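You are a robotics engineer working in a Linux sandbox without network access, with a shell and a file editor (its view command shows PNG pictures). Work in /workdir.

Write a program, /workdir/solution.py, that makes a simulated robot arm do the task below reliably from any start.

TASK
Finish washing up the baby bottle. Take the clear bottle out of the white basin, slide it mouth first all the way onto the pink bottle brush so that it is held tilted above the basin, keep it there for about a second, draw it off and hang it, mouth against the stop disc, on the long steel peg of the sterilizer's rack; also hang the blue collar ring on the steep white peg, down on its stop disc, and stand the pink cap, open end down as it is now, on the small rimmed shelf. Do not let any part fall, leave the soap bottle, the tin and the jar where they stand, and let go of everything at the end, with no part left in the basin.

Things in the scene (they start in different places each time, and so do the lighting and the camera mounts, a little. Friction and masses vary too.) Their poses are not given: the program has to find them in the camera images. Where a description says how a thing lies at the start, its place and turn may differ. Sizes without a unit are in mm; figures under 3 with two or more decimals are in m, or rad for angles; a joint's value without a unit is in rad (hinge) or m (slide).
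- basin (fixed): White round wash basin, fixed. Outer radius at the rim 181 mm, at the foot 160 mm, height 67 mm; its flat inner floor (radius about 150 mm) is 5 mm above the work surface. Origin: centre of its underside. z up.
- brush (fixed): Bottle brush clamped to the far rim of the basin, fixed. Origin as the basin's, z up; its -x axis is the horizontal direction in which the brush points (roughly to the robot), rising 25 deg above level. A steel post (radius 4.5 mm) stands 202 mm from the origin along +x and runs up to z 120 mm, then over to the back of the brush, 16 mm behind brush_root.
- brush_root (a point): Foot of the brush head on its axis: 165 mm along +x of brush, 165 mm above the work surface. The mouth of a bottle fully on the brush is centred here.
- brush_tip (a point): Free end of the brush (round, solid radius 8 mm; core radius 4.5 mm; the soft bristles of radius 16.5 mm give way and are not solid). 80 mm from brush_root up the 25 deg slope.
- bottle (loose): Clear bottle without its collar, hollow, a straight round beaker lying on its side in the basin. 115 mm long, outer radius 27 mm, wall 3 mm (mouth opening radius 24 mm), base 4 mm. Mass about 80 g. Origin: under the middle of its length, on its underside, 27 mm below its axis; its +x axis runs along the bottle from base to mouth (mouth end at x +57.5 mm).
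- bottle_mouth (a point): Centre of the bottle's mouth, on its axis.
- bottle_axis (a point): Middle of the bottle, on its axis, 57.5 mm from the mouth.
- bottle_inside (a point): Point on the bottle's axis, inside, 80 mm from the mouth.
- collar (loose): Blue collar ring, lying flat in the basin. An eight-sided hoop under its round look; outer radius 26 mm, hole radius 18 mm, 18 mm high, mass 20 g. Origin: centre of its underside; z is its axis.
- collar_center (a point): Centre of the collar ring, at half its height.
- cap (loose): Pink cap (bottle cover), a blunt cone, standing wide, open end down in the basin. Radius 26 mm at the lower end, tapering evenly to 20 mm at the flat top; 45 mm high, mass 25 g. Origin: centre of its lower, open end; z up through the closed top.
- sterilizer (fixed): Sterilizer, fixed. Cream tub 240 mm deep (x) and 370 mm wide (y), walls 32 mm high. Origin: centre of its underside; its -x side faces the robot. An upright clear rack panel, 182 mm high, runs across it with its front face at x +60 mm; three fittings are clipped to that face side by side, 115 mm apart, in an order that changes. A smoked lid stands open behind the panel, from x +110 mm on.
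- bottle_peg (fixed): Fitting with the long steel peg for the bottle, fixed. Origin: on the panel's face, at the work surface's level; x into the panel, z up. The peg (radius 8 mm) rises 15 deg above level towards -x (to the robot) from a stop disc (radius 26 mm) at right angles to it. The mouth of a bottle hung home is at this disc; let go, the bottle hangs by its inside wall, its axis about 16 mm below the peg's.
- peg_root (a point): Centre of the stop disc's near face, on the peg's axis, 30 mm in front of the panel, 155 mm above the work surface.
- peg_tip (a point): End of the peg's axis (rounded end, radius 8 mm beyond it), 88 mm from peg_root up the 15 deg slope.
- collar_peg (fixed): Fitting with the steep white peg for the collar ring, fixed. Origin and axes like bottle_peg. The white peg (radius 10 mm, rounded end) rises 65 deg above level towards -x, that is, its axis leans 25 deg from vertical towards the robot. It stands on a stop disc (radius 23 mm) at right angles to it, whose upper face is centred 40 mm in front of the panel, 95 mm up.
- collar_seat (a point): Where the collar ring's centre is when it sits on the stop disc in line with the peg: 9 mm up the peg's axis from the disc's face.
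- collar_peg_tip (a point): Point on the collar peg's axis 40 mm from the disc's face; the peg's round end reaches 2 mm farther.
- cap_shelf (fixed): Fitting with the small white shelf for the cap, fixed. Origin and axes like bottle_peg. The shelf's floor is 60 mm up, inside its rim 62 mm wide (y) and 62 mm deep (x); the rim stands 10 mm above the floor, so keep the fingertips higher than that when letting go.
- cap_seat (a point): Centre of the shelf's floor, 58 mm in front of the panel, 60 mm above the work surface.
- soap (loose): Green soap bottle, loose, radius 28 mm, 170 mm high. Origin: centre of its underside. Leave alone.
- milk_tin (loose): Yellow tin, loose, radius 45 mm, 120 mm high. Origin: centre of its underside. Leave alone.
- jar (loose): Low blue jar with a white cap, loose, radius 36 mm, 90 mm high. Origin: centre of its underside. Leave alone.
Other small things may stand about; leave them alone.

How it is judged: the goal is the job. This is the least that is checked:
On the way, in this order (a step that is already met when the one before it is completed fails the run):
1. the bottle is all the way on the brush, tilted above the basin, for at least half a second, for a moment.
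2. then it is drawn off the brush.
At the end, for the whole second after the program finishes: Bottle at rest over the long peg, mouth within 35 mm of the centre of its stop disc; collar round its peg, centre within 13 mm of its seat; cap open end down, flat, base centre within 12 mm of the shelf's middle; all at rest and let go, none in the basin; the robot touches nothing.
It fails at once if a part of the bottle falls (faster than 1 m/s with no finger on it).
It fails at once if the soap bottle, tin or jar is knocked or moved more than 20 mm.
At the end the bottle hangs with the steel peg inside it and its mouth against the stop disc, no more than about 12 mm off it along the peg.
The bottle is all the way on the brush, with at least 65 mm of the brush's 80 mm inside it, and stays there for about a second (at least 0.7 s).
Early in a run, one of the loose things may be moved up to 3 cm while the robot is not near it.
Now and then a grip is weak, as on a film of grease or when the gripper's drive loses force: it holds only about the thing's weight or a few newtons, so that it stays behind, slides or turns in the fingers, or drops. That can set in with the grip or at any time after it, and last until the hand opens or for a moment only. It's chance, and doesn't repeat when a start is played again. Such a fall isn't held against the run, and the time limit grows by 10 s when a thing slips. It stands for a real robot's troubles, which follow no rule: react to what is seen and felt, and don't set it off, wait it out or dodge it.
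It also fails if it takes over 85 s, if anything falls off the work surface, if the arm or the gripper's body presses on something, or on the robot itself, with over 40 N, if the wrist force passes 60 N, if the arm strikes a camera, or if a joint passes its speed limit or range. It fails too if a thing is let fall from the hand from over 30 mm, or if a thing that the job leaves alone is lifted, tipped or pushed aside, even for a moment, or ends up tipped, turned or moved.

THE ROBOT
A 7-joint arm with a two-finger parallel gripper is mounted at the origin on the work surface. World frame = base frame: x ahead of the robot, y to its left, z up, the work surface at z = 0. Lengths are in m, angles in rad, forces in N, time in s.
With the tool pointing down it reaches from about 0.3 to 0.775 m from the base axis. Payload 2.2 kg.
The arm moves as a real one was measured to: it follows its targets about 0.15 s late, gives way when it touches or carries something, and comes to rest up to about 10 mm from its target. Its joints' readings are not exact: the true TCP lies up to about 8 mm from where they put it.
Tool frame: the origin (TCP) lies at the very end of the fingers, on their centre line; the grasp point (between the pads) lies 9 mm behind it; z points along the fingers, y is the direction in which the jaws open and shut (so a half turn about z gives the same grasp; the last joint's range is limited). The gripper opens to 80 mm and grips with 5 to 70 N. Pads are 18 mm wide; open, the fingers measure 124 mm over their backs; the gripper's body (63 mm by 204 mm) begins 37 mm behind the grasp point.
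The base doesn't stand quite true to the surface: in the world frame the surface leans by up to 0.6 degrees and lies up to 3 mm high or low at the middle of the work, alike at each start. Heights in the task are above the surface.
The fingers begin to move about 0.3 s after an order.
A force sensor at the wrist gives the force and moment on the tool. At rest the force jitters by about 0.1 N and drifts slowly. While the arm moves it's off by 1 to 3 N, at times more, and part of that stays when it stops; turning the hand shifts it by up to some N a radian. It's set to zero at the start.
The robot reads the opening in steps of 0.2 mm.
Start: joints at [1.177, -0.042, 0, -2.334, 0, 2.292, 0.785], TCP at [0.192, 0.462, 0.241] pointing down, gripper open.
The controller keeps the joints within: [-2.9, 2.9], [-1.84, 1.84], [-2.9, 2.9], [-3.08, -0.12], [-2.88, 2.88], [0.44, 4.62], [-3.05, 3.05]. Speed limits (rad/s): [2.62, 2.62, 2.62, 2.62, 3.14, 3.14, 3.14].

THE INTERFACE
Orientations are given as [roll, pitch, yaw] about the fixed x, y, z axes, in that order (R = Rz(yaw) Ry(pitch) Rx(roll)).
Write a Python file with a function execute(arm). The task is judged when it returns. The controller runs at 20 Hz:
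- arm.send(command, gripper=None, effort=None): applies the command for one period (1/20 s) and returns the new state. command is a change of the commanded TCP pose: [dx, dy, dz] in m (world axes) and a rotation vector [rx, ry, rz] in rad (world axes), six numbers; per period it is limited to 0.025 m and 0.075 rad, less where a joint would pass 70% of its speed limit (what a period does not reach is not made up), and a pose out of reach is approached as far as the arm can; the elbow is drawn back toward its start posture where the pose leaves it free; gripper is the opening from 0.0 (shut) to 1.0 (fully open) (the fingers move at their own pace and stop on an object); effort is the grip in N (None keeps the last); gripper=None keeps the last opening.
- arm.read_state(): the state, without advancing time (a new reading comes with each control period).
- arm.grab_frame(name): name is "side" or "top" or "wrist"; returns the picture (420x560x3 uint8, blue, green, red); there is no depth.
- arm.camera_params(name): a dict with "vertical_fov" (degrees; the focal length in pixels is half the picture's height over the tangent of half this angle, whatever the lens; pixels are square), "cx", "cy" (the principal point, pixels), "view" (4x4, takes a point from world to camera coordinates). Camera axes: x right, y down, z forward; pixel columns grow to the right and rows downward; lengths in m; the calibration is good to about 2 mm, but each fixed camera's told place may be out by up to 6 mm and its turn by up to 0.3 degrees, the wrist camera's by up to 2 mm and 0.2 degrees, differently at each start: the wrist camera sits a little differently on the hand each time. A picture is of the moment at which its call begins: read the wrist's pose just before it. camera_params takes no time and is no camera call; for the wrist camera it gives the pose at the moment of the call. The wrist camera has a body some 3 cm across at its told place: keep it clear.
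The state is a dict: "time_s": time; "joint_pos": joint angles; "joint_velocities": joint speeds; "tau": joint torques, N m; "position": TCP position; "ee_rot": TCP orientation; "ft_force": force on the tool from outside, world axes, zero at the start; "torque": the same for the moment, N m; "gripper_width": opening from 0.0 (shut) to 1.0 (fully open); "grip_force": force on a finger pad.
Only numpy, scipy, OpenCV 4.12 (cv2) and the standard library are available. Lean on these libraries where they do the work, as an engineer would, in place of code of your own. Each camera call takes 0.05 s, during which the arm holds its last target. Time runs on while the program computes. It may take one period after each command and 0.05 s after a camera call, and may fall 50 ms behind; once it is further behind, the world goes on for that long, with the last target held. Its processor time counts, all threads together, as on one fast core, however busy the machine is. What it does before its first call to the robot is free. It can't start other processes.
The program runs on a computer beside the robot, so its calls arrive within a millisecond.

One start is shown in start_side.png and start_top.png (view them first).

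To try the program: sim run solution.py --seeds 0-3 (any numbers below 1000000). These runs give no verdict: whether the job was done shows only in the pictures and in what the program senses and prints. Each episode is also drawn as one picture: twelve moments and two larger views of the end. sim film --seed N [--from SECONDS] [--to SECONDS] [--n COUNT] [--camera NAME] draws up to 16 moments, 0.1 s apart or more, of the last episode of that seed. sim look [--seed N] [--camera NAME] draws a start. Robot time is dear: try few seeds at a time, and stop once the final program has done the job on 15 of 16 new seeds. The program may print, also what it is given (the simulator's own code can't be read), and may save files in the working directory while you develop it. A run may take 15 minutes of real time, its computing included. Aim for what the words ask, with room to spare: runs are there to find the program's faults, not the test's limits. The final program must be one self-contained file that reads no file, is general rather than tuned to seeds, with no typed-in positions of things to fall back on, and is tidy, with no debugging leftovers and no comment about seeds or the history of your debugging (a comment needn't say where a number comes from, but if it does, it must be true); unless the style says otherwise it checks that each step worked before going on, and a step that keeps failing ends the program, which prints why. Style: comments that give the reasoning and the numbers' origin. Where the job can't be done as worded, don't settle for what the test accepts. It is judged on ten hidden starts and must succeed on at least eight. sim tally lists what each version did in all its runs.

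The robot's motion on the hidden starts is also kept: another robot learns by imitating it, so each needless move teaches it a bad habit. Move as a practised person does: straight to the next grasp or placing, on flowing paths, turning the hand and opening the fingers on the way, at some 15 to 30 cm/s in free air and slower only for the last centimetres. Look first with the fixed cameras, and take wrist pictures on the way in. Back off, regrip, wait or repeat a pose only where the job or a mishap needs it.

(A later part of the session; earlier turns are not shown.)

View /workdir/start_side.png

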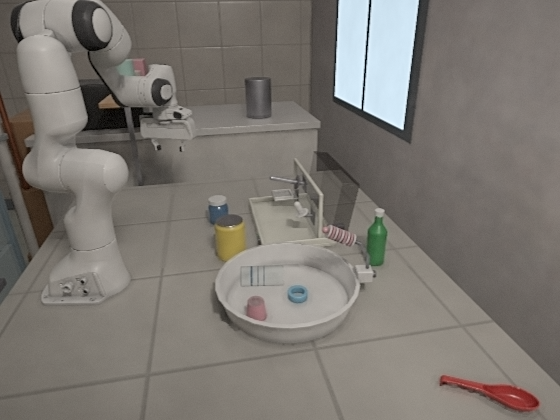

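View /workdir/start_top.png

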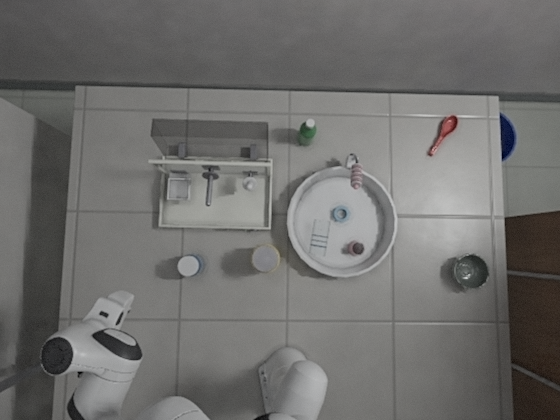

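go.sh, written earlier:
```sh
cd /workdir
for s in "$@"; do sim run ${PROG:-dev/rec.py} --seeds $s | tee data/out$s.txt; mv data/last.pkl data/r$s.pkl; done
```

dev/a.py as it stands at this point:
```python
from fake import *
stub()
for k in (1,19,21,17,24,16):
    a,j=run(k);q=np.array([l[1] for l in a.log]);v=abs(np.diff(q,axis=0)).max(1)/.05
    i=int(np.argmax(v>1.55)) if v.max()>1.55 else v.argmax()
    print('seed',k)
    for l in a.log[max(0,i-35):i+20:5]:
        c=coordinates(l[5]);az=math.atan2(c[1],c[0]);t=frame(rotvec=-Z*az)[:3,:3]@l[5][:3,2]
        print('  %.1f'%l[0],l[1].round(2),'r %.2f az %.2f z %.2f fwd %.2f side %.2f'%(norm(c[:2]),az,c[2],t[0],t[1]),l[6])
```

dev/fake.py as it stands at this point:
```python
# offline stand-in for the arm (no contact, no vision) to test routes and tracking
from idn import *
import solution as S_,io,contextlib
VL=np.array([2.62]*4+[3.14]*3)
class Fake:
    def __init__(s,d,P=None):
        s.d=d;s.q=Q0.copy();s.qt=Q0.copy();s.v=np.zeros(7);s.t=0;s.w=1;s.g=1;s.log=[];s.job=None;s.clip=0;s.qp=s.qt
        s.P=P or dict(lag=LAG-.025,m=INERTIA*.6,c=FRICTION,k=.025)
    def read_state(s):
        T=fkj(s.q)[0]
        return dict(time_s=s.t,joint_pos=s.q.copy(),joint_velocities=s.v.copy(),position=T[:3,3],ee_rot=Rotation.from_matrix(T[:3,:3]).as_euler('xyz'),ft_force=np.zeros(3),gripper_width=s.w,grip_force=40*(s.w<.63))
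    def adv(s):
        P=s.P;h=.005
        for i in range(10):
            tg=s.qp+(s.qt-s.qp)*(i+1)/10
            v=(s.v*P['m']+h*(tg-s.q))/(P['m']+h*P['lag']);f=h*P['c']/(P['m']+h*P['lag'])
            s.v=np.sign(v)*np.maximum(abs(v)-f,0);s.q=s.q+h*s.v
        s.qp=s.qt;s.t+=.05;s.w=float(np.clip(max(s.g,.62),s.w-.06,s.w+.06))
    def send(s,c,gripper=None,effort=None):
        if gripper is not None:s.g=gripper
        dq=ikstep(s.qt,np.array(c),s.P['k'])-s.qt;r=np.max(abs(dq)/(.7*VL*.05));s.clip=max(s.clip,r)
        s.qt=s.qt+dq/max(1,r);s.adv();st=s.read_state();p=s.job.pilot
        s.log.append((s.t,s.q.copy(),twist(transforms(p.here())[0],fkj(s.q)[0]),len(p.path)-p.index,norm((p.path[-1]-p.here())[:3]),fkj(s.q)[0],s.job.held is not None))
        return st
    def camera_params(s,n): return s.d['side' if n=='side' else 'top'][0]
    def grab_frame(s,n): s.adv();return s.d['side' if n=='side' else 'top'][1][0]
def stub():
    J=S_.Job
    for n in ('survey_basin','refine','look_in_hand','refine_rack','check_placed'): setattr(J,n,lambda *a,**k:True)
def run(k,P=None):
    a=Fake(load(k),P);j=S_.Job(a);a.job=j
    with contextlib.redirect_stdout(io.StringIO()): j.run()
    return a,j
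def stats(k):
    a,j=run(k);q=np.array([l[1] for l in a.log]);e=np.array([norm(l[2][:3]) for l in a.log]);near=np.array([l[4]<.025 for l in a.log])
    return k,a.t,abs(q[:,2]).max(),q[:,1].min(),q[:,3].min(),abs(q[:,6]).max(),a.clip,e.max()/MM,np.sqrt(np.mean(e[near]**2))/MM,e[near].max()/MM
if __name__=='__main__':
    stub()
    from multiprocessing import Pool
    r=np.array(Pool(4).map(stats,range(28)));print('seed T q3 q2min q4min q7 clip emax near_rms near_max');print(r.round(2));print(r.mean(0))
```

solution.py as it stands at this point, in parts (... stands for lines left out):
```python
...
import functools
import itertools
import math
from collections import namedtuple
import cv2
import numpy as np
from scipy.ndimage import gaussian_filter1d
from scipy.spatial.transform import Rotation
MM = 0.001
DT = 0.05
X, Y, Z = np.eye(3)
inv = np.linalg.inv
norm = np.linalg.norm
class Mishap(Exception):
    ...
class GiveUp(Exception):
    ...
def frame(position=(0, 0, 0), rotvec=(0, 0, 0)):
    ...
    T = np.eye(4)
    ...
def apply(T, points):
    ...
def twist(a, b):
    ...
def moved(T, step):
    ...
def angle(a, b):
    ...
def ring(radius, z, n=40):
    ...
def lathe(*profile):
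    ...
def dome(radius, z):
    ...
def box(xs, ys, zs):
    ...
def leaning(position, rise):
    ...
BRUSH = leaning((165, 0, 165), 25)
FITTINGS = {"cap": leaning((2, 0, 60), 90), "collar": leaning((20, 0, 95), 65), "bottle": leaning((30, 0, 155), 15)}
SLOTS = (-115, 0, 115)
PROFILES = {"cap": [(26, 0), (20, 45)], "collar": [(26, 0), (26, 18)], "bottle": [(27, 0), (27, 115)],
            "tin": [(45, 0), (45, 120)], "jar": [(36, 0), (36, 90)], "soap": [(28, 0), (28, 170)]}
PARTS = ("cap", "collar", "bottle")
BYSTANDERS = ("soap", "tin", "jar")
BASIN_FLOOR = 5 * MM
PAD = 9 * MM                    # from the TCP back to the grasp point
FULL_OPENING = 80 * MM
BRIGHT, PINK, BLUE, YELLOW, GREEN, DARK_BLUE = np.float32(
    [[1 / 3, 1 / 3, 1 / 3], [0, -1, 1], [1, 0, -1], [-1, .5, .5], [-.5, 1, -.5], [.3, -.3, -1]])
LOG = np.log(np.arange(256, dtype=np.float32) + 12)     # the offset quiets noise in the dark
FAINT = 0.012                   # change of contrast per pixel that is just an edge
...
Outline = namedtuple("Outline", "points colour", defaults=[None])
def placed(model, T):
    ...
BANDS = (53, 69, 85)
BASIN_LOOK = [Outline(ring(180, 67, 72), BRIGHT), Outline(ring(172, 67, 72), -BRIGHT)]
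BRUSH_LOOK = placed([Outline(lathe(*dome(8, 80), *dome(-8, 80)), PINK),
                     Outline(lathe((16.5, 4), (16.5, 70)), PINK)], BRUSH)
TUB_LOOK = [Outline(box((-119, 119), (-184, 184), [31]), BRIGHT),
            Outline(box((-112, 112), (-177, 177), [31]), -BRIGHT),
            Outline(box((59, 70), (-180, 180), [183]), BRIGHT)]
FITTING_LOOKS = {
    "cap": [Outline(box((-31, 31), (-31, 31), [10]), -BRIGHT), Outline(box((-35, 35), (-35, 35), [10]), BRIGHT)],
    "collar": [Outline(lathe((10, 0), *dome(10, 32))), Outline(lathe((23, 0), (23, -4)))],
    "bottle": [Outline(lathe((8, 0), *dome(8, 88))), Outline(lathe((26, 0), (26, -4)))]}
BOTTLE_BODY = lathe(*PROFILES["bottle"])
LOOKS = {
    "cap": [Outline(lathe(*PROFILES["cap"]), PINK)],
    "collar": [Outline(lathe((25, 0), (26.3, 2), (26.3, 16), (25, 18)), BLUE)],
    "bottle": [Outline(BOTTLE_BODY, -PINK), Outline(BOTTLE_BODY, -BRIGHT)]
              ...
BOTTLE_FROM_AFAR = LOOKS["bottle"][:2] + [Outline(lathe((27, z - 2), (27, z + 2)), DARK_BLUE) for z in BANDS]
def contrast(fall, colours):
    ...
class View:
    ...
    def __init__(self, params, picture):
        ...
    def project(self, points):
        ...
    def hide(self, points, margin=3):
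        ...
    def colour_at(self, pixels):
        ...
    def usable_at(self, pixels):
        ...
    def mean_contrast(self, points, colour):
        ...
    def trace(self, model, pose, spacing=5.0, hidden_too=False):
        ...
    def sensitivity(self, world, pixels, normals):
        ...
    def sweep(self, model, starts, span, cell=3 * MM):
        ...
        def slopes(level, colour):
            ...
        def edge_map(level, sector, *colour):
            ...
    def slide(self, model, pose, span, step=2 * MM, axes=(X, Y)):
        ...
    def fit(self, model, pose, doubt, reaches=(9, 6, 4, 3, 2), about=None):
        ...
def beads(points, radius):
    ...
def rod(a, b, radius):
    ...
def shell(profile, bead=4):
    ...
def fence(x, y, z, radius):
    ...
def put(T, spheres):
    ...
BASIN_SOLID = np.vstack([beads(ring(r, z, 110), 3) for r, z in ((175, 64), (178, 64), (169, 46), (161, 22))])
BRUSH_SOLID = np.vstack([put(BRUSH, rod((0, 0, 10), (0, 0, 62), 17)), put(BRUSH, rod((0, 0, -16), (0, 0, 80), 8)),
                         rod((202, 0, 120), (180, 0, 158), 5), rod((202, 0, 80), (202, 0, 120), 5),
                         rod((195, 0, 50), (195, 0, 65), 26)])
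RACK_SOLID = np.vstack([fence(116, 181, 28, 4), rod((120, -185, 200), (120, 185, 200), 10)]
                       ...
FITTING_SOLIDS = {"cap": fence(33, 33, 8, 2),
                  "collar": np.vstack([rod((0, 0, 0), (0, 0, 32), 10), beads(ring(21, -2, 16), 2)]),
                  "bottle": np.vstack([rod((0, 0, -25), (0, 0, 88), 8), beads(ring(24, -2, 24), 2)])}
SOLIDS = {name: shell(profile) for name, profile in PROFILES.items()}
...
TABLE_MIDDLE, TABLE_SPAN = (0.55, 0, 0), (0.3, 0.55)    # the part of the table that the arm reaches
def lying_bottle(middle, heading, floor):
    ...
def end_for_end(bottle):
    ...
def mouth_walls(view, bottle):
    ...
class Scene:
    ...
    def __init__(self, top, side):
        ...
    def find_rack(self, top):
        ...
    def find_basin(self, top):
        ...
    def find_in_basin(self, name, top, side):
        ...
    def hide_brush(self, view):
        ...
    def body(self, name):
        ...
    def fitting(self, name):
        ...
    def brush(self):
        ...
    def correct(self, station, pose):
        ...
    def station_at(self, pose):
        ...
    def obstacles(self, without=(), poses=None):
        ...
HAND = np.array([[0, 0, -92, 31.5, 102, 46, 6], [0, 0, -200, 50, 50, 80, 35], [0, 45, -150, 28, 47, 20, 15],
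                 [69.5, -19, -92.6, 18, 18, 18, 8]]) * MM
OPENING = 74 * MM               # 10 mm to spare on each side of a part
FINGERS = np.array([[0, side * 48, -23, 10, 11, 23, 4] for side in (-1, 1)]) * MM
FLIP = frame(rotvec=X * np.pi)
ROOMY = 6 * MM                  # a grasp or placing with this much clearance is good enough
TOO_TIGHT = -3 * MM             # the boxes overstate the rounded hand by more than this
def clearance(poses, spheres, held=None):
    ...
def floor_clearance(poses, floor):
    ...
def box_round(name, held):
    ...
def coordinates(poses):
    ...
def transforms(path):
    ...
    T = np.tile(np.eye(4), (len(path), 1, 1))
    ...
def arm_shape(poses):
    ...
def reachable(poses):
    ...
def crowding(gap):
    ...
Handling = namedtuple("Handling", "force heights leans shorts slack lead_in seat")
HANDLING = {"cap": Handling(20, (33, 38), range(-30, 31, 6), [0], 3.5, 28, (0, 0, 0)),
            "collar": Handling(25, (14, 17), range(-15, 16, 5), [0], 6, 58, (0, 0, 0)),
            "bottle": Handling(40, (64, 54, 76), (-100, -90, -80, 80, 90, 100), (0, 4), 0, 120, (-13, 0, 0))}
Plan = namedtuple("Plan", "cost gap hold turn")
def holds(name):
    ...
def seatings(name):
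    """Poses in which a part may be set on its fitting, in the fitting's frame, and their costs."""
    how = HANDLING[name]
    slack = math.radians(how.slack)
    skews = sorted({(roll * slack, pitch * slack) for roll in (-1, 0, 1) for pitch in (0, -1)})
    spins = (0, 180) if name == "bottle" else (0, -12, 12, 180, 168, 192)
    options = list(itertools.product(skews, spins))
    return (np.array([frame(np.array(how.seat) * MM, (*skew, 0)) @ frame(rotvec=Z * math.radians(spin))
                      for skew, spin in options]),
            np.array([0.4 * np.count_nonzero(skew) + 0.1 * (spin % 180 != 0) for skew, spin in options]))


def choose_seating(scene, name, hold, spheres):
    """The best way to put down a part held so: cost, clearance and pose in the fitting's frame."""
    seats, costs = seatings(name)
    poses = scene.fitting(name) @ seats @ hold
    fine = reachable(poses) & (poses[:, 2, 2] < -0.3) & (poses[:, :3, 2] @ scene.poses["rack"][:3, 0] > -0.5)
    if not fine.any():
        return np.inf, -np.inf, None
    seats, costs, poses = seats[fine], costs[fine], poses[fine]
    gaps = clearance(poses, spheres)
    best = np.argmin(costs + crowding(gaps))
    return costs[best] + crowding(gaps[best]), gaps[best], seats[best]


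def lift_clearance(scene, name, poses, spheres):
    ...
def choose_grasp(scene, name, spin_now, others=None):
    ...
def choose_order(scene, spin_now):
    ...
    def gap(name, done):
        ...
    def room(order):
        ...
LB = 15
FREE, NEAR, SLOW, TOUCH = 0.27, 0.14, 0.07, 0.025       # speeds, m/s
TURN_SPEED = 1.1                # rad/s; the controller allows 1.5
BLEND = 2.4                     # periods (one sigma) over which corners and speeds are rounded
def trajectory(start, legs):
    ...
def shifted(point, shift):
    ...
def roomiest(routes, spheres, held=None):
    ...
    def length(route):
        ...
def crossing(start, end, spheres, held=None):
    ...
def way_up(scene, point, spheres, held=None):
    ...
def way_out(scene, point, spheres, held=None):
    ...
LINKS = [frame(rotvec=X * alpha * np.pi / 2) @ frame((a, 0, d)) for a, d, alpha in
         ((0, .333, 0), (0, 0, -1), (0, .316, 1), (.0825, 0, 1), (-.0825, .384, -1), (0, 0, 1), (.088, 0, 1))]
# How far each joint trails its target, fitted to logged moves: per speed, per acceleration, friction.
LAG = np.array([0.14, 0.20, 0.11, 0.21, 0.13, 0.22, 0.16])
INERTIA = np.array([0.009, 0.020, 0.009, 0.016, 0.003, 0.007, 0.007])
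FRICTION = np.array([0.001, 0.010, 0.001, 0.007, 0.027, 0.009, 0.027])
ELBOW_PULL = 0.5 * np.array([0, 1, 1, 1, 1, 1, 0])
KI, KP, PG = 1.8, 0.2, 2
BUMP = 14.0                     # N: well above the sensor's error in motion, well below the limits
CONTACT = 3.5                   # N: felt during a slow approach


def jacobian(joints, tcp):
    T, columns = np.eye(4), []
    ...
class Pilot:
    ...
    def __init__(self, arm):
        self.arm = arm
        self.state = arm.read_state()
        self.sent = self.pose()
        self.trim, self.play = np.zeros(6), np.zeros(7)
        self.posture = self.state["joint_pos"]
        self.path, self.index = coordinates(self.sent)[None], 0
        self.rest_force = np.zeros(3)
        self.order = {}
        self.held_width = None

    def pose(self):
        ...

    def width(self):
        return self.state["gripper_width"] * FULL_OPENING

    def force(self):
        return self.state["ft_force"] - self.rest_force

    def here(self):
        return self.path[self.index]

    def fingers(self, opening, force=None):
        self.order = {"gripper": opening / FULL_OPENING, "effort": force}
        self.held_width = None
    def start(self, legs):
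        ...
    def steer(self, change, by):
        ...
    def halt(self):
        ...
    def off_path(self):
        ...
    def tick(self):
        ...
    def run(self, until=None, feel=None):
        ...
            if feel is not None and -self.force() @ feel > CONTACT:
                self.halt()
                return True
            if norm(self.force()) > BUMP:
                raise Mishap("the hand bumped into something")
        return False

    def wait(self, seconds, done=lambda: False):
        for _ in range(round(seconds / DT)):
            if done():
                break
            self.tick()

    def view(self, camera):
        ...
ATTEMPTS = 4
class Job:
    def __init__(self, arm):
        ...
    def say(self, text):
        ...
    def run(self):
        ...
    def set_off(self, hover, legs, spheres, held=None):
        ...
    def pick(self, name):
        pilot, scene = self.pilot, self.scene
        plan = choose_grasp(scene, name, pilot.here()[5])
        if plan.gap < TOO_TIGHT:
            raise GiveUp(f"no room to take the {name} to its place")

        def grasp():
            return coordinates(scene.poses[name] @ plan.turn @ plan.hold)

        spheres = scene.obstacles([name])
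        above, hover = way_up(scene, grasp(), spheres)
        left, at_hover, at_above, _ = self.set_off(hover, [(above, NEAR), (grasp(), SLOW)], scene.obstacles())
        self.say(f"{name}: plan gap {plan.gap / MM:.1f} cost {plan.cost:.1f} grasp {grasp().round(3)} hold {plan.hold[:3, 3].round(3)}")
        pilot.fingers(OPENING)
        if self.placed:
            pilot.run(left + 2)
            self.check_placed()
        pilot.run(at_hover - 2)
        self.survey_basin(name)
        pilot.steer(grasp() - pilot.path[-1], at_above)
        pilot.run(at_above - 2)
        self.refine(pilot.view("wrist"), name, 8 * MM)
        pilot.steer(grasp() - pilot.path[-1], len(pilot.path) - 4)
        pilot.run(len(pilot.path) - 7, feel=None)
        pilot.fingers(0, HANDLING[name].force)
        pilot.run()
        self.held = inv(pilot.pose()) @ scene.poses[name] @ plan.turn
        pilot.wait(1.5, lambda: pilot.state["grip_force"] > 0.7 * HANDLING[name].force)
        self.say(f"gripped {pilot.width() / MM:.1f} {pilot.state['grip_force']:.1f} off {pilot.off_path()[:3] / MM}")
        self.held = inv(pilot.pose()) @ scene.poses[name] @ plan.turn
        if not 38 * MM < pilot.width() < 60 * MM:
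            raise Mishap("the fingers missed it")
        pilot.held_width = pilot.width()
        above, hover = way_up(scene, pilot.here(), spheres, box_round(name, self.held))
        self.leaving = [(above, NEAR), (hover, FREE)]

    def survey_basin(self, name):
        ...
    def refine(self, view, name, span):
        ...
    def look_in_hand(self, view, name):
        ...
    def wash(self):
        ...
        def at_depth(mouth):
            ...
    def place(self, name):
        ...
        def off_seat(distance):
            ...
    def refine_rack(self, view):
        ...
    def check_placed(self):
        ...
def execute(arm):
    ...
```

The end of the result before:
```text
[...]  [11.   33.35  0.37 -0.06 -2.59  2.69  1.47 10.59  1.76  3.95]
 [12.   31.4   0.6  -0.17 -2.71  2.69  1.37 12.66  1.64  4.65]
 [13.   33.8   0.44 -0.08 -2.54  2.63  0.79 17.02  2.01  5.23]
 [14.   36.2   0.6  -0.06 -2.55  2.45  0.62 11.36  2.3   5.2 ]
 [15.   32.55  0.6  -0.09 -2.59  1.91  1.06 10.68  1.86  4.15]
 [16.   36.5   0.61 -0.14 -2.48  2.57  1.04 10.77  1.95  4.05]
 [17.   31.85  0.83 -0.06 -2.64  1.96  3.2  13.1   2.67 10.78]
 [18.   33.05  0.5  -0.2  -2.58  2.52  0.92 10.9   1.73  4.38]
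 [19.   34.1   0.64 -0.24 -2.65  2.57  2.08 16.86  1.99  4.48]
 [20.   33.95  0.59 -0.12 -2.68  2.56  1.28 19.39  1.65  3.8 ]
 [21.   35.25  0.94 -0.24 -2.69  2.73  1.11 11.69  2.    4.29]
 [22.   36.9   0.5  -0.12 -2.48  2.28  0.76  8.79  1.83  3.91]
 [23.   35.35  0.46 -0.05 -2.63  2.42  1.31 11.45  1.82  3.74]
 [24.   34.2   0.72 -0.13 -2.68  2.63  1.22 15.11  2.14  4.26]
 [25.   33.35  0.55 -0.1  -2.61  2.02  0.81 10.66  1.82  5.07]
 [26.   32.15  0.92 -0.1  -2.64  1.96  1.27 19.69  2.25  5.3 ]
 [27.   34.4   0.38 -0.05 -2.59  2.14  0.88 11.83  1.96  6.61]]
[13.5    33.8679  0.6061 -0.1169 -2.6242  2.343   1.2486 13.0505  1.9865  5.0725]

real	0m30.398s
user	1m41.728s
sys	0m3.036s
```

```bash
cd /workdir; sed -i 's/s.clip=max(s.clip,r)/s.clip=max(s.clip,r);s.r=r;s.dq=dq/; s/s.job.held is not None))/s.job.held is not None,s.r,s.dq))/' dev/fake.py; cat > dev/a.py <<'E'
from fake import *
stub()
for k in (1,17,19,11,3,12,23):
    a,j=run(k);i=int(np.argmax([l[7] for l in a.log]))
    print('seed',k)
    for l in a.log[max(0,i-9):i+10:3]:
        c=coordinates(l[5]);az=math.atan2(c[1],c[0]);t=frame(rotvec=-Z*az)[:3,:3]@l[5][:3,2]
        print('  %.1f'%l[0],l[1].round(2),'r %.2f az %.2f z %.2f fwd %.2f side %.2f'%(norm(c[:2]),az,c[2],t[0],t[1]),l[6],'%.1f'%l[7],l[8].round(2))
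E
python3 dev/a.py
```

```text
seed 1
  15.9 [ 0.07 -0.07  0.05 -2.7  -0.03  3.09 -1.89] r 0.49 az 0.12 z 0.20 fwd 0.44 side -0.01 True 0.9 [-0.05  0.01  0.05  0.   -0.1   0.03  0.03]
  16.1 [-0.04 -0.05  0.17 -2.71 -0.27  3.15 -1.85] r 0.50 az 0.18 z 0.20 fwd 0.48 side -0.03 True 2.0 [-0.09  0.02  0.05  0.03 -0.22  0.02  0.19]
  16.2 [-0.16 -0.03  0.25 -2.69 -0.59  3.19 -1.64] r 0.50 az 0.20 z 0.20 fwd 0.50 side -0.03 True 2.3 [-0.01  0.02 -0.    0.05 -0.25 -0.01  0.19]
  16.4 [-0.18  0.01  0.23 -2.62 -0.97  3.21 -1.34] r 0.51 az 0.21 z 0.20 fwd 0.53 side -0.03 True 3.8 [ 0.12  0.09 -0.12  0.12 -0.42 -0.01  0.38]
  16.6 [-0.12  0.05  0.16 -2.56 -1.26  3.21 -1.1 ] r 0.51 az 0.23 z 0.19 fwd 0.53 side -0.03 True 1.7 [ 0.04  0.04 -0.04  0.06 -0.19 -0.01  0.18]
  16.8 [-0.04  0.12  0.09 -2.45 -1.63  3.21 -0.74] r 0.52 az 0.25 z 0.18 fwd 0.54 side -0.03 True 1.4 [-0.01  0.04  0.02  0.05 -0.16 -0.01  0.15]
  16.9 [-0.06  0.18  0.14 -2.37 -1.87  3.19 -0.52] r 0.53 az 0.27 z 0.16 fwd 0.55 side -0.04 True 0.5 [-0.02  0.02  0.03  0.02 -0.05 -0.01  0.04]
seed 17
  15.5 [-0.16 -0.05  0.18 -2.64  0.85  3.01 -0.25] r 0.49 az -0.06 z 0.20 fwd 0.44 side 0.13 True 0.4 [ 0.02  0.02  0.01  0.02  0.04  0.03 -0.01]
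  15.7 [-0.09 -0.02  0.22 -2.61  0.97  3.08 -0.25] r 0.50 az 0.02 z 0.20 fwd 0.49 side 0.11 True 0.4 [ 0.01  0.02  0.02  0.02  0.05  0.03 -0.03]
  15.8 [-0.05  0.04  0.29 -2.55  1.12  3.16 -0.31] r 0.52 az 0.09 z 0.20 fwd 0.52 side 0.08 True 0.7 [-0.02  0.03  0.05  0.04  0.07  0.03 -0.08]
  16.0 [-0.14  0.15  0.51 -2.44  1.34  3.26 -0.52] r 0.54 az 0.18 z 0.19 fwd 0.56 side 0.05 True 3.2 [-0.26  0.11  0.29  0.04 -0.02  0.11 -0.04]
  16.2 [-0.29  0.23  0.68 -2.39  1.34  3.34 -0.55] r 0.56 az 0.19 z 0.18 fwd 0.57 side 0.04 True 0.6 [-0.03  0.03  0.03 -0.   -0.07  0.03  0.04]
  16.4 [-0.43  0.35  0.81 -2.38  1.18  3.43 -0.46] r 0.57 az 0.18 z 0.16 fwd 0.57 side 0.03 True 0.5 [-0.02  0.04  0.02 -0.   -0.06  0.03  0.04]
  16.5 [-0.46  0.42  0.82 -2.38  1.06  3.49 -0.37] r 0.57 az 0.17 z 0.15 fwd 0.57 side 0.03 True 0.2 [ 0.01  0.01 -0.01  0.   -0.02  0.    0.02]
seed 19
  18.2 [-0.19 -0.06  0.31 -2.6  -0.12  2.96  0.79] r 0.52 az 0.12 z 0.22 fwd 0.40 side -0.04 True 0.8 [-0.01  0.    0.03 -0.01 -0.07  0.02  0.09]
  18.3 [-0.23 -0.07  0.4  -2.63 -0.34  3.01  1.05] r 0.51 az 0.20 z 0.21 fwd 0.43 side -0.08 True 1.1 [-0.04 -0.    0.04 -0.01 -0.1   0.01  0.12]
  18.5 [-0.32 -0.07  0.52 -2.65 -0.61  3.05  1.36] r 0.50 az 0.26 z 0.21 fwd 0.45 side -0.11 True 1.2 [-0.04  0.01  0.04  0.01 -0.12 -0.    0.13]
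  18.7 [-0.43 -0.06  0.64 -2.64 -0.98  3.06  1.75] r 0.49 az 0.31 z 0.20 fwd 0.47 side -0.15 True 2.1 [-0.02  0.07  0.01  0.05 -0.23 -0.02  0.19]
  18.8 [-0.44 -0.    0.63 -2.59 -1.24  3.06  1.97] r 0.49 az 0.32 z 0.18 fwd 0.48 side -0.14 True 0.7 [ 0.02  0.02 -0.02  0.02 -0.08 -0.01  0.06]
  19.0 [-0.4   0.1   0.56 -2.52 -1.5   3.04  2.2 ] r 0.50 az 0.31 z 0.16 fwd 0.49 side -0.13 True 0.6 [ 0.02  0.03 -0.01  0.02 -0.07 -0.03  0.05]
  19.2 [-0.36  0.16  0.53 -2.48 -1.62  3.    2.31] r 0.50 az 0.31 z 0.15 fwd 0.49 side -0.14 True 0.2 [ 0.01  0.01 -0.01  0.01 -0.03 -0.01  0.02]
seed 11
  25.0 [-0.07  0.36 -0.27 -2.55 -0.17  2.92  0.81] r 0.45 az -0.37 z 0.03 fwd 0.03 side -0.13 True 0.3 [ 0.   -0.03 -0.   -0.01 -0.01 -0.02  0.  ]
  25.2 [-0.06  0.3  -0.28 -2.56 -0.17  2.87  0.81] r 0.45 az -0.37 z 0.05 fwd 0.03 side -0.13 True 0.3 [ 0.   -0.02  0.    0.01 -0.01 -0.04 -0.  ]
  25.3 [-0.06  0.23 -0.28 -2.56 -0.17  2.78  0.81] r 0.45 az -0.36 z 0.07 fwd 0.01 side -0.12 True 0.6 [-0.   -0.02  0.01  0.04  0.01 -0.07 -0.01]
  25.5 [-0.07  0.15 -0.25 -2.48 -0.15  2.57  0.8 ] r 0.46 az -0.34 z 0.12 fwd -0.05 side -0.12 True 1.5 [-0.   -0.    0.01  0.08  0.03 -0.16 -0.02]
  25.7 [-0.07  0.13 -0.23 -2.39 -0.1   2.37  0.77] r 0.47 az -0.33 z 0.15 fwd -0.14 side -0.10 True 0.7 [-0.    0.01  0.01  0.05  0.02 -0.08  0.  ]
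  25.8 [-0.07  0.13 -0.21 -2.25 -0.05  2.14  0.77] r 0.48 az -0.30 z 0.18 fwd -0.23 side -0.07 True 0.7 [-0.    0.04  0.01  0.06  0.02 -0.07  0.  ]
  26.0 [-0.07  0.18 -0.19 -2.09  0.01  1.93  0.77] r 0.50 az -0.26 z 0.21 fwd -0.33 side -0.03 True 0.4 [-0.    0.03  0.01  0.04  0.01 -0.03  0.01]
seed 3
  25.2 [-0.02  0.52 -0.19 -2.24 -0.06  2.82  0.32] r 0.55 az -0.23 z 0.03 fwd 0.07 side -0.11 True 0.2 [ 0.   -0.02 -0.   -0.01 -0.01 -0.02 -0.  ]
  25.4 [-0.01  0.47 -0.19 -2.26 -0.07  2.79  0.32] r 0.55 az -0.23 z 0.05 fwd 0.07 side -0.11 True 0.3 [ 0.01 -0.02 -0.   -0.01 -0.01 -0.02  0.  ]
  25.5 [ 0.    0.4  -0.21 -2.28 -0.09  2.73  0.33] r 0.54 az -0.23 z 0.07 fwd 0.05 side -0.11 True 0.4 [ 0.01 -0.04 -0.   -0.02 -0.01 -0.05  0.01]
  25.7 [ 0.02  0.29 -0.22 -2.32 -0.12  2.58  0.35] r 0.52 az -0.23 z 0.10 fwd -0.02 side -0.13 True 1.4 [ 0.01 -0.04 -0.    0.04 -0.01 -0.15  0.01]
  25.9 [ 0.03  0.22 -0.22 -2.3  -0.14  2.4   0.37] r 0.50 az -0.23 z 0.13 fwd -0.11 side -0.15 True 0.8 [ 0.   -0.    0.    0.04 -0.   -0.08  0.  ]
  26.0 [ 0.03  0.19 -0.22 -2.21 -0.15  2.18  0.37] r 0.50 az -0.24 z 0.17 fwd -0.21 side -0.18 True 0.6 [-0.    0.02  0.    0.05 -0.   -0.07 -0.  ]
  26.2 [ 0.03  0.21 -0.22 -2.08 -0.16  1.97  0.37] r 0.51 az -0.24 z 0.20 fwd -0.28 side -0.20 True 0.4 [-0.    0.03  0.    0.04  0.01 -0.03 -0.01]
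seed 12
  22.1 [-0.41  0.51 -0.08 -2.31  0.29  2.99 -2.69] r 0.55 az -0.53 z 0.03 fwd 0.18 side 0.02 True 0.2 [ 0.01 -0.02 -0.01 -0.01 -0.01 -0.02  0.01]
  22.2 [-0.4   0.46 -0.1  -2.32  0.27  2.95 -2.67] r 0.55 az -0.53 z 0.05 fwd 0.17 side 0.02 True 0.3 [ 0.01 -0.03 -0.01 -0.01 -0.01 -0.02  0.01]
  22.4 [-0.38  0.39 -0.13 -2.36  0.24  2.89 -2.63] r 0.54 az -0.53 z 0.07 fwd 0.15 side 0.02 True 0.4 [ 0.01 -0.04 -0.01 -0.02 -0.02 -0.04  0.02]
  22.6 [-0.35  0.26 -0.17 -2.41  0.17  2.75 -2.56] r 0.51 az -0.53 z 0.10 fwd 0.09 side 0.02 True 1.4 [ 0.01 -0.05 -0.01  0.03 -0.04 -0.15  0.04]
  22.7 [-0.34  0.17 -0.19 -2.4   0.1   2.57 -2.5 ] r 0.50 az -0.53 z 0.13 fwd -0.00 side 0.02 True 0.8 [-0.   -0.01 -0.    0.05 -0.02 -0.09  0.02]
  22.9 [-0.34  0.12 -0.19 -2.33  0.05  2.35 -2.45] r 0.49 az -0.53 z 0.17 fwd -0.10 side 0.01 True 0.6 [-0.    0.01 -0.    0.05 -0.01 -0.07  0.01]
  23.0 [-0.35  0.13 -0.19 -2.2   0.03  2.14 -2.41] r 0.50 az -0.54 z 0.20 fwd -0.18 side -0.00 True 0.4 [-0.    0.04  0.    0.03 -0.   -0.03  0.  ]
seed 23
  25.6 [-0.41  0.43 -0.21 -2.4  -0.13  2.81 -2.13] r 0.49 az -0.65 z 0.03 fwd -0.00 side -0.13 True 0.3 [ 0.   -0.02 -0.   -0.01 -0.01 -0.02 -0.  ]
  25.8 [-0.4   0.38 -0.21 -2.41 -0.13  2.76 -2.13] r 0.49 az -0.65 z 0.05 fwd -0.01 side -0.13 True 0.3 [-0.   -0.02  0.    0.01 -0.   -0.04 -0.01]
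  25.9 [-0.4   0.32 -0.2  -2.39 -0.13  2.66 -2.14] r 0.49 az -0.63 z 0.07 fwd -0.03 side -0.12 True 0.7 [-0.01 -0.01  0.01  0.04  0.01 -0.08 -0.04]
  26.1 [-0.42  0.28 -0.16 -2.28 -0.12  2.44 -2.22] r 0.51 az -0.61 z 0.11 fwd -0.11 side -0.13 True 1.3 [-0.    0.    0.01  0.08  0.02 -0.14 -0.04]
  26.3 [-0.43  0.28 -0.13 -2.17 -0.09  2.23 -2.28] r 0.52 az -0.59 z 0.14 fwd -0.20 side -0.11 True 0.7 [-0.    0.01  0.01  0.05  0.01 -0.07 -0.02]
  26.4 [-0.43  0.28 -0.11 -2.03 -0.05  2.02 -2.34] r 0.53 az -0.56 z 0.18 fwd -0.28 side -0.08 True 0.5 [-0.    0.03  0.01  0.05  0.01 -0.06 -0.02]
  26.6 [-0.44  0.32 -0.08 -1.88 -0.02  1.83 -2.39] r 0.54 az -0.53 z 0.21 fwd -0.36 side -0.05 True 0.4 [-0.    0.02  0.    0.03  0.01 -0.02 -0.01]
```

```bash
cd /workdir; python3 - <<'E'
s=open('solution.py').read()
a=s.index('    def here(self)');b=s.index('    def wait(self')
s=s[:a]+'''    def here(self, ahead=0.0):
        """The path's pose now, or some periods ahead."""
        i, share = divmod(np.clip(self.index + ahead, 0, self.end()), 1)
        return self.path[int(i)] * (1 - share) + self.path[min(int(i) + 1, self.end())] * share

    def end(self):
        return len(self.path) - 1

    def fingers(self, opening, force=None):
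        self.order = {"gripper": opening / FULL_OPENING, "effort": force}
        self.held_width = None

    def start(self, legs):
        self.path, marks = trajectory(self.here(), legs)
        self.index = 0
        self.state = self.arm.read_state()
        return marks

    def steer(self, goal, by):
        """Bend the rest of the path towards a new end, the change being complete at period `by`."""
        change = goal - self.path[-1]
        periods = max(by - self.index, 8, norm(change[:3]) / (0.08 * DT))
        self.path = np.vstack([self.path] + [self.path[-1]] * (math.ceil(self.index + periods) - self.end()))
        u = np.clip((np.arange(len(self.path)) - self.index) / periods, 0, 1)
        self.path += np.outer(u * u * (3 - 2 * u), change)

    def halt(self):
        """End the path where the tool is, or where it can brake to."""
        speed = (self.here(1) - self.here()) * self.rate
        braking = int(min(norm(speed[:3]) / DT / 0.04, 6))
        steps = [speed * (1 - k / braking) for k in range(1, braking)]
        self.path = np.cumsum([np.r_[self.state["position"], self.here()[3:]], *steps], axis=0)
        self.index = 0

    def tick(self):
        """One control period. Raises Mishap when the held part is gone."""
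        error = twist(self.pose(), transforms(self.here())[0])
        # A picture holds the target for a period; make that up over the next two.
        self.behind = min(self.behind + (self.arm.read_state()["time_s"] - self.state["time_s"]) / DT, 1)
        self.index = min(self.index + self.rate + min(self.behind, 0.5), self.end())
        self.behind = max(self.behind - 0.5, 0)

        before, now, after = transforms([self.here(k) for k in (-1, 0, 1)])
        back, ahead = twist(before, now), twist(now, after)
        joints = self.state["joint_pos"] + LAG * self.state["joint_velocities"]
        J = jacobian(joints, now[:3, 3] + (ahead + back)[:3] * LAG.mean() / (2 * DT))
        solve = J.T @ inv(J @ J.T + 1e-4 * np.eye(6))
        speed, acceleration = solve @ (ahead + back) / (2 * DT), solve @ (ahead - back) / DT ** 2
        # Where the wrist's joints line up they must turn fast; go slower rather than be cut short.
        self.rate += 0.5 * (1 / np.clip(np.max(np.abs(speed) / JOINT_SPEED), 1, 4) - self.rate)
        speed = speed * self.rate + (np.eye(7) - solve @ J) @ (ELBOW_PULL * (self.posture - joints))
        self.play = np.clip(self.play + PG * speed * DT, -FRICTION, FRICTION)
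        lead = J @ (LAG * speed + INERTIA * acceleration * self.rate ** 2 + self.play)
        self.trim += KI * DT * error
        step = twist(self.sent, moved(now, lead + self.trim + KP * error))
        step /= max(1, norm(step[:3]) / 0.025, norm(step[3:]) / 0.075)
        self.sent = moved(self.sent, step)
        self.state = self.arm.send(step, **self.order)
        self.order = {}

        # The sensor's zero wanders as the hand turns; follow it over a second or so.
        if norm(self.force()) < CONTACT:
            self.rest_force += 0.06 * self.force()
        if self.held_width is not None and self.width() < self.held_width - 10 * MM:
            self.held_width = None
            raise Mishap("it slipped out of the fingers")

    def run(self, until=math.inf, feel=None):
        """Follow the path to a period, or its end. With `feel`, stop at a push against that way."""
        while self.index < min(until, self.end()):
            self.tick()
            if feel is not None and -self.force() @ feel > CONTACT:
                self.halt()
                return True
            if norm(self.force()) > BUMP:
                raise Mishap("the hand bumped into something")
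        return False

'''+s[b:]
s=s.replace("        self.rest_force = np.zeros(3)\n","        self.rate, self.behind = 1.0, 0.0\n        self.rest_force = np.zeros(3)\n")
s=s.replace('KI, KP, PG','JOINT_SPEED = 0.5 * np.array([2.62] * 4 + [3.14] * 3)     # the controller cuts off at 70% of the limits\nKI, KP, PG')
s=s.replace(' - pilot.path[-1], ',', ').replace(" off {pilot.off_path()[:3] / MM}"," off {(pilot.state['position'] - pilot.here()[:3]) / MM}")
s=s.replace('''    gaps = clearance(poses, spheres)
    best = np.argmin(costs''','''    gaps = clearance(poses, spheres)
    # Pointing much more than 20 degrees outward lines up the wrist's joints.
    costs = costs + 10 * np.maximum(poses[:, :3, 2] @ scene.poses["rack"][:3, 0] - 0.34, 0)
    best = np.argmin(costs''')
s=s.replace("for pitch in (0, -1)","for pitch in (-1, 0, 1)")
open('solution.py','w').write(s)
E
time OPENBLAS_NUM_THREADS=1 python3 dev/fake.py; bash dev/go.sh 1;  python3 dev/idn.py 1
```

```text
seed T q3 q2min q4min q7 clip emax near_rms near_max
[[ 0.   33.65  0.95 -0.18 -2.74  1.86  0.68 10.73  2.1   4.26]
 [ 1.   31.3   0.5  -0.05 -2.6   2.31  1.07  9.9   1.73  4.02]
 [ 2.   33.45  0.54 -0.07 -2.54  2.09  0.93 10.77  1.98  4.13]
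 [ 3.   33.45  0.52 -0.07 -2.51  2.16  1.09 10.33  1.71  4.57]
 [ 4.   32.7   0.44 -0.05 -2.63  2.46  1.03 10.91  1.71  3.86]
 [ 5.   33.65  0.53 -0.22 -2.71  2.01  1.1  10.49  1.89  4.11]
 [ 6.   33.45  0.5  -0.14 -2.53  2.39  0.99 10.73  1.89  4.2 ]
 [ 7.   32.25  0.57 -0.04 -2.58  2.05  0.97 10.17  1.77  3.87]
 [ 8.   34.6   0.7  -0.22 -2.78  2.58  0.87 10.29  1.87  5.34]
 [ 9.   34.5   0.57 -0.05 -2.58  2.33  0.66 10.86  1.83  4.14]
 [10.   32.5   0.49 -0.05 -2.66  2.22  1.   10.19  1.66  4.07]
 [11.   33.    0.42 -0.06 -2.59  2.7   1.11 10.77  1.73  3.97]
 [12.   31.2   0.6  -0.17 -2.66  2.63  1.1  10.62  1.74  4.25]
 [13.   33.95  0.46 -0.08 -2.5   2.63  0.79 10.3   1.81  3.95]
 [14.   34.45  0.6  -0.06 -2.55  2.45  0.62 10.37  1.82  4.06]
 [15.   32.45  0.6  -0.09 -2.54  1.9   1.02 10.67  1.74  4.01]
 [16.   36.45  0.61 -0.13 -2.47  2.11  1.03 10.53  1.71  3.8 ]
 [17.   34.85  0.64 -0.07 -2.65  2.4   1.18 11.32  1.83  3.75]
 [18.   33.1   0.49 -0.2  -2.58  2.52  0.95 10.21  1.71  4.26]
 [19.   37.3   0.59 -0.23 -2.61  2.    1.13 11.25  1.75  3.88]
 [20.   33.8   0.59 -0.11 -2.53  2.38  0.93 10.52  1.8   3.96]
 [21.   36.1   0.6  -0.23 -2.6   2.22  1.12 10.91  1.75  3.82]
 [22.   34.75  0.49 -0.12 -2.48  2.28  0.67 10.86  1.77  4.12]
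 [23.   32.95  0.5  -0.09 -2.58  2.69  1.04 11.98  1.8   3.81]
 [24.   34.2   0.53 -0.12 -2.57  2.38  0.94 10.6   1.83  4.02]
 [25.   33.6   0.43 -0.04 -2.52  2.38  0.74 10.44  1.71  3.91]
 [26.   35.15  0.51 -0.12 -2.64  2.66  1.04 10.77  1.69  3.9 ]
 [27.   30.7   0.52 -0.06 -2.6   2.41  0.91 11.    2.05  4.31]]
[13.5    33.6964  0.5538 -0.1119 -2.5899  2.3282  0.9533 10.6606  1.7995  4.0844]
seed 1: ran (34.19 s, 0.49 s of it while the program computed)
  peaks (forces smoothed over 0.04 s; joint_speed as a share of its limit): {'wrist_N': 8.37, 'joint_speed': 0.56}
  printed:
      0.6 s  cap: plan gap 6.3 cost 5.5 grasp [ 0.4 -0.1  0.   0.2  0.3  2.6] hold [ 0. -0.  0.]
      3.2 s  basin 0.91 [  7.3 -17.5   2.5]
      3.2 s    refine cap 1.00 [ 3.9 -3.2 -0.3] z 6.4
      3.3 s    refine collar 0.00 [0. 0. 0.] z 6.6
      3.4 s    refine bottle 0.00 [0. 0. 0.] z 33.6
      3.8 s    refine cap 0.98 [-1.4  0.6  0.9] z 7.3
      5.3 s  gripped 42.5 19.9 off [ 0.3 -1.1 -0.5]
      5.3 s  cap: seat gap 6.3 [-0.  -0.1  0.2]
      6.0 s    in hand cap 0.99 [  0.2  -3.3   0.6   4.7 -18.3   1.8]
      8.4 s    in hand cap 0.94 [-0.3  0.   0.2  0.3 -4.6  0.3]
      8.4 s    rack 0.89 [  8.8  -6.    6.3   5.  -10.6  -0.3]
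      9.0 s    in hand cap 0.87 [ 0.5  0.3  0.3 -1.3 14.  -0.5]
      9.0 s    rack 0.88 [-0.3  0.9 -0.9  3.  -9.9  0.6]
      9.7 s  touched True at [ 2.3 -4.5 -0.8] force [-0.2 -0.5  4.2]
     10.2 s  let go
     10.2 s  collar: plan gap 9.3 cost 3.6 grasp [ 0.5 -0.2  0.  -0.2  0.1  1.2] hold [-0. -0.  0.]
     11.0 s  placed cap 0.81 [ 4.4 -6.7 -3.3] tilt 0.04
     12.7 s  basin 0.82 [-1.7 -0.2 -0.1]
     12.7 s    refine collar 0.97 [-1.1  3.5  2.2] z 8.8
     12.8 s    refine bottle 0.60 [-2.7  6.7  3.3] z 36.8
     13.3 s    refine collar 0.95 [-0.4  1.2  0.7] z 9.5
     14.7 s  gripped 50.9 24.8 off [ 2.2 -0.   0.7]
     14.7 s  collar: seat gap 13.0 [ 0.  -0.1  0. ]
     15.4 s    in hand collar 0.98 [  0.1  -0.7   0.6   0.1 -30.   -0.1]
     16.9 s    in hand collar 0.98 [ -0.5   0.3   0.4   0.1 -18.    0. ]
     16.9 s    rack 0.85 [ 0.3 -1.   1.1 -3.3  6.4 -0.5]
     17.3 s    in hand collar 0.98 [ -0.2   0.1  -0.2  -0.5 -16.4   0.2]
     17.3 s    rack 0.86 [-0.5  0.9 -0.   2.8  0.5  2.6]
     18.3 s  touched True at [ 1.4 -3.8  2.3] force [-1.4 -1.1  3.5]
     18.7 s  let go
     18.7 s  bottle: plan gap 13.2 cost 1.6 grasp [ 0.6 -0.1  0.  -0.1 -0.1  0.6] hold [-0.  -0.   0.1]
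     19.5 s  placed collar 0.95 [-9.6 -2.1 -0.3] tilt 0.30
     20.7 s  basin 0.00 [-2.  4.  0.]
     20.7 s    refine bottle 0.66 [ 1.7  1.6 -0.1] z 36.7
     21.5 s    refine bottle 0.71 [-0.3  0.3 -0.1] z 36.6
     22.8 s  gripped 53.7 36.9 off [ 1.1 -0.1  0.2]
     23.5 s    in hand bottle 0.70 [-0.3 -1.8  0.2  0.1  9.6 -1.7]
     24.3 s    in hand bottle 0.71 [ 0.1  0.1  0.2 -0.1 -0.4 -0.2]
     24.7 s    in hand bottle 0.52 [-0.8  0.1 -6.1  0.2 98.4  0.2]
     25.6 s    in hand bottle 0.37 [-0.  -0.  -0.1  0.1  3.5  0.1]
     26.2 s  washed
     26.2 s  bottle: seat gap 7.3 [0. 0. 0.]
     27.5 s    in hand bottle 0.68 [ 0.  -0.  -0.1  0.2 -1.8  0.2]
     29.3 s    in hand bottle 0.65 [-0.   0.1  0.1  0.2 -0.7  1.5]
     29.5 s    in hand bottle 0.65 [ 0.   0.   0.  -0.  -0.5  0.3]
     31.3 s  touched False at [-15.4  -1.4  -3.1] force [-2.4 -0.8  0.4]
     31.7 s  let go
     32.8 s  placed bottle 0.52 [-13.8  -2.6  -5.7] tilt 0.02
seed 1 drawn, picture: /workdir/pics/film_31_1.png
1 run
0.02 [0.0431 0.0137 0.0419 0.0189 0.0234 0.0244 0.0199]
0.025 [0.0264 0.0137 0.0268 0.0189 0.0156 0.0243 0.0152]
[[ 0.1477  0.1654  0.1     0.2136  0.1564  0.1602  0.1794]
 [ 0.0217  0.0193  0.0131  0.0132  0.0119  0.0099  0.0128]
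 [ 0.0071  0.0217  0.0004  0.0144  0.0177  0.0311  0.0139]
 [ 0.0138  0.0004 -0.014   0.0061  0.0084 -0.0039 -0.0055]]
0.03 [0.0144 0.0137 0.0166 0.0189 0.0121 0.0242 0.0137]
[[ 0.1198  0.1651  0.1005  0.2135  0.1549  0.1598  0.178 ]
 [ 0.016   0.0194  0.0129  0.0132  0.0111  0.0098  0.0126]
 [ 0.0147  0.0216  0.0077  0.0145  0.0214  0.0313  0.0162]
 [ 0.005  -0.0001 -0.0065  0.006   0.0048 -0.0037 -0.0031]]
0.035 [0.0118 0.0139 0.0146 0.019  0.0123 0.0243 0.0142]
0.04 [0.0183 0.014  0.0196 0.019  0.0149 0.0243 0.0158]
0.05 [0.0337 0.0142 0.0334 0.0191 0.0223 0.0245 0.0206]
9.89 [  6.8064  -2.109   -0.2813   4.7749 -16.983   10.4381] [-0.0089  0.0125  0.007   0.0092  0.0419  0.0224 -0.0551]
10.39 [ -3.9128  -0.8386  17.5647  16.155  -11.3211   3.6734] [-0.0099 -0.0535  0.0217 -0.0317  0.0673 -0.0031 -0.0635]
14.19 [  2.4174  -2.1388  -3.5134   4.8731 -13.5652  -5.7391] [-0.0389  0.007   0.0332  0.0066 -0.0211  0.014   0.0162]
14.34 [ 1.2806 -1.6653 -4.6466  4.4424 -9.7615 -0.9302] [-0.0378  0.0082  0.0324  0.0049 -0.0239  0.0139  0.0143]
14.49 [ 1.1798 -1.7774 -3.801   2.681  -9.4397  3.6194] [-0.0362  0.0061  0.0307  0.0034 -0.027   0.014   0.0126]
14.64 [ 1.0294 -2.1054 -2.9394  1.2591 -9.3032  7.5601] [-0.0359  0.0039  0.0298  0.002  -0.03    0.0141  0.0108]
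14.79 [  1.263   -2.2101   2.2661   0.367  -10.9544  10.9227] [-0.0359 -0.0092  0.0296 -0.0029 -0.0326  0.0084  0.0082]
14.94 [-0.4119 -1.2179 25.3273  3.1286 -8.8609 10.1457] [-0.0359 -0.0693  0.0302 -0.0234 -0.0337 -0.0336  0.0016]
22.49 [  2.8804  -0.9166  -4.743   13.3045 -12.92    -4.9056] [-0.0222  0.0135  0.0204  0.0071  0.0154  0.0189 -0.0128]
22.64 [  2.7658  -0.857   -4.4291  12.8991 -12.7872  -1.2266] [-0.0226  0.0125  0.0207  0.0062  0.0143  0.019  -0.0157]
22.79 [  3.2838  -0.8815  -2.8578  11.8466 -14.7258   2.5682] [-0.0222  0.0093  0.0203  0.0053  0.0131  0.0191 -0.0184]
22.94 [  3.7325  -0.8703   2.4097  11.2369 -16.9497   5.883 ] [-0.0222 -0.0032  0.0204  0.0012  0.0122  0.0133 -0.0216]
23.09 [  2.1104  -0.512   26.6829  12.1247 -15.1957   7.6747] [-0.0224 -0.0652  0.0207 -0.0193  0.011  -0.0297 -0.0268]
25.59 [  2.0666  -2.8331   3.9599  -4.6527  23.039  -20.1095] [ 0.0004  0.0286 -0.007   0.0598  0.0082 -0.0556  0.0037]
25.84 [  1.6803  -2.7147   4.3384  -4.959   23.5757 -16.9611] [ 0.0015  0.0266 -0.0076  0.0573  0.007  -0.055   0.0014]
25.99 [  1.5174  -3.1037   4.5703  -5.9833  23.8183 -14.3731] [ 0.0025  0.0256 -0.009   0.0558  0.0058 -0.0542 -0.0008]
26.14 [  1.4123  -3.2636   4.7446  -6.7654  24.116  -11.5145] [ 0.0036  0.0248 -0.01    0.0546  0.0046 -0.0536 -0.0031]
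26.29 [ 0.1025 -3.5745  5.7917 -7.2909 25.1715 -8.6372] [ 0.0046  0.0191 -0.011   0.0472  0.003  -0.0524 -0.0056]
26.44 [-9.1254 -6.6623 17.8823 -8.8182 24.0138 -3.803 ] [ 0.0054 -0.0298 -0.0144 -0.0047 -0.0043 -0.0463 -0.0121]
31.19 [  5.9024   3.5475   3.0896  -7.565   12.5162 -20.519 ] [ 0.0338  0.0214 -0.0404  0.0483  0.0233 -0.0372  0.0065]
31.34 [  6.5343   4.5474   3.3763  -0.8122  12.8471 -23.4868] [ 0.0319  0.0218 -0.0395  0.0491  0.0292 -0.0342  0.0042]
31.49 [  7.1128   5.3505   3.672    5.6733  12.7755 -24.3899] [ 0.0302  0.0217 -0.0387  0.0493  0.034  -0.031   0.0005]
31.89 [  4.0535   6.244    7.791    7.7774  14.3964 -21.2662] [ 0.0285  0.0112 -0.0331  0.0431  0.0347 -0.0355  0.0016]

real	0m30.498s
user	1m35.243s
sys	0m2.799s
```

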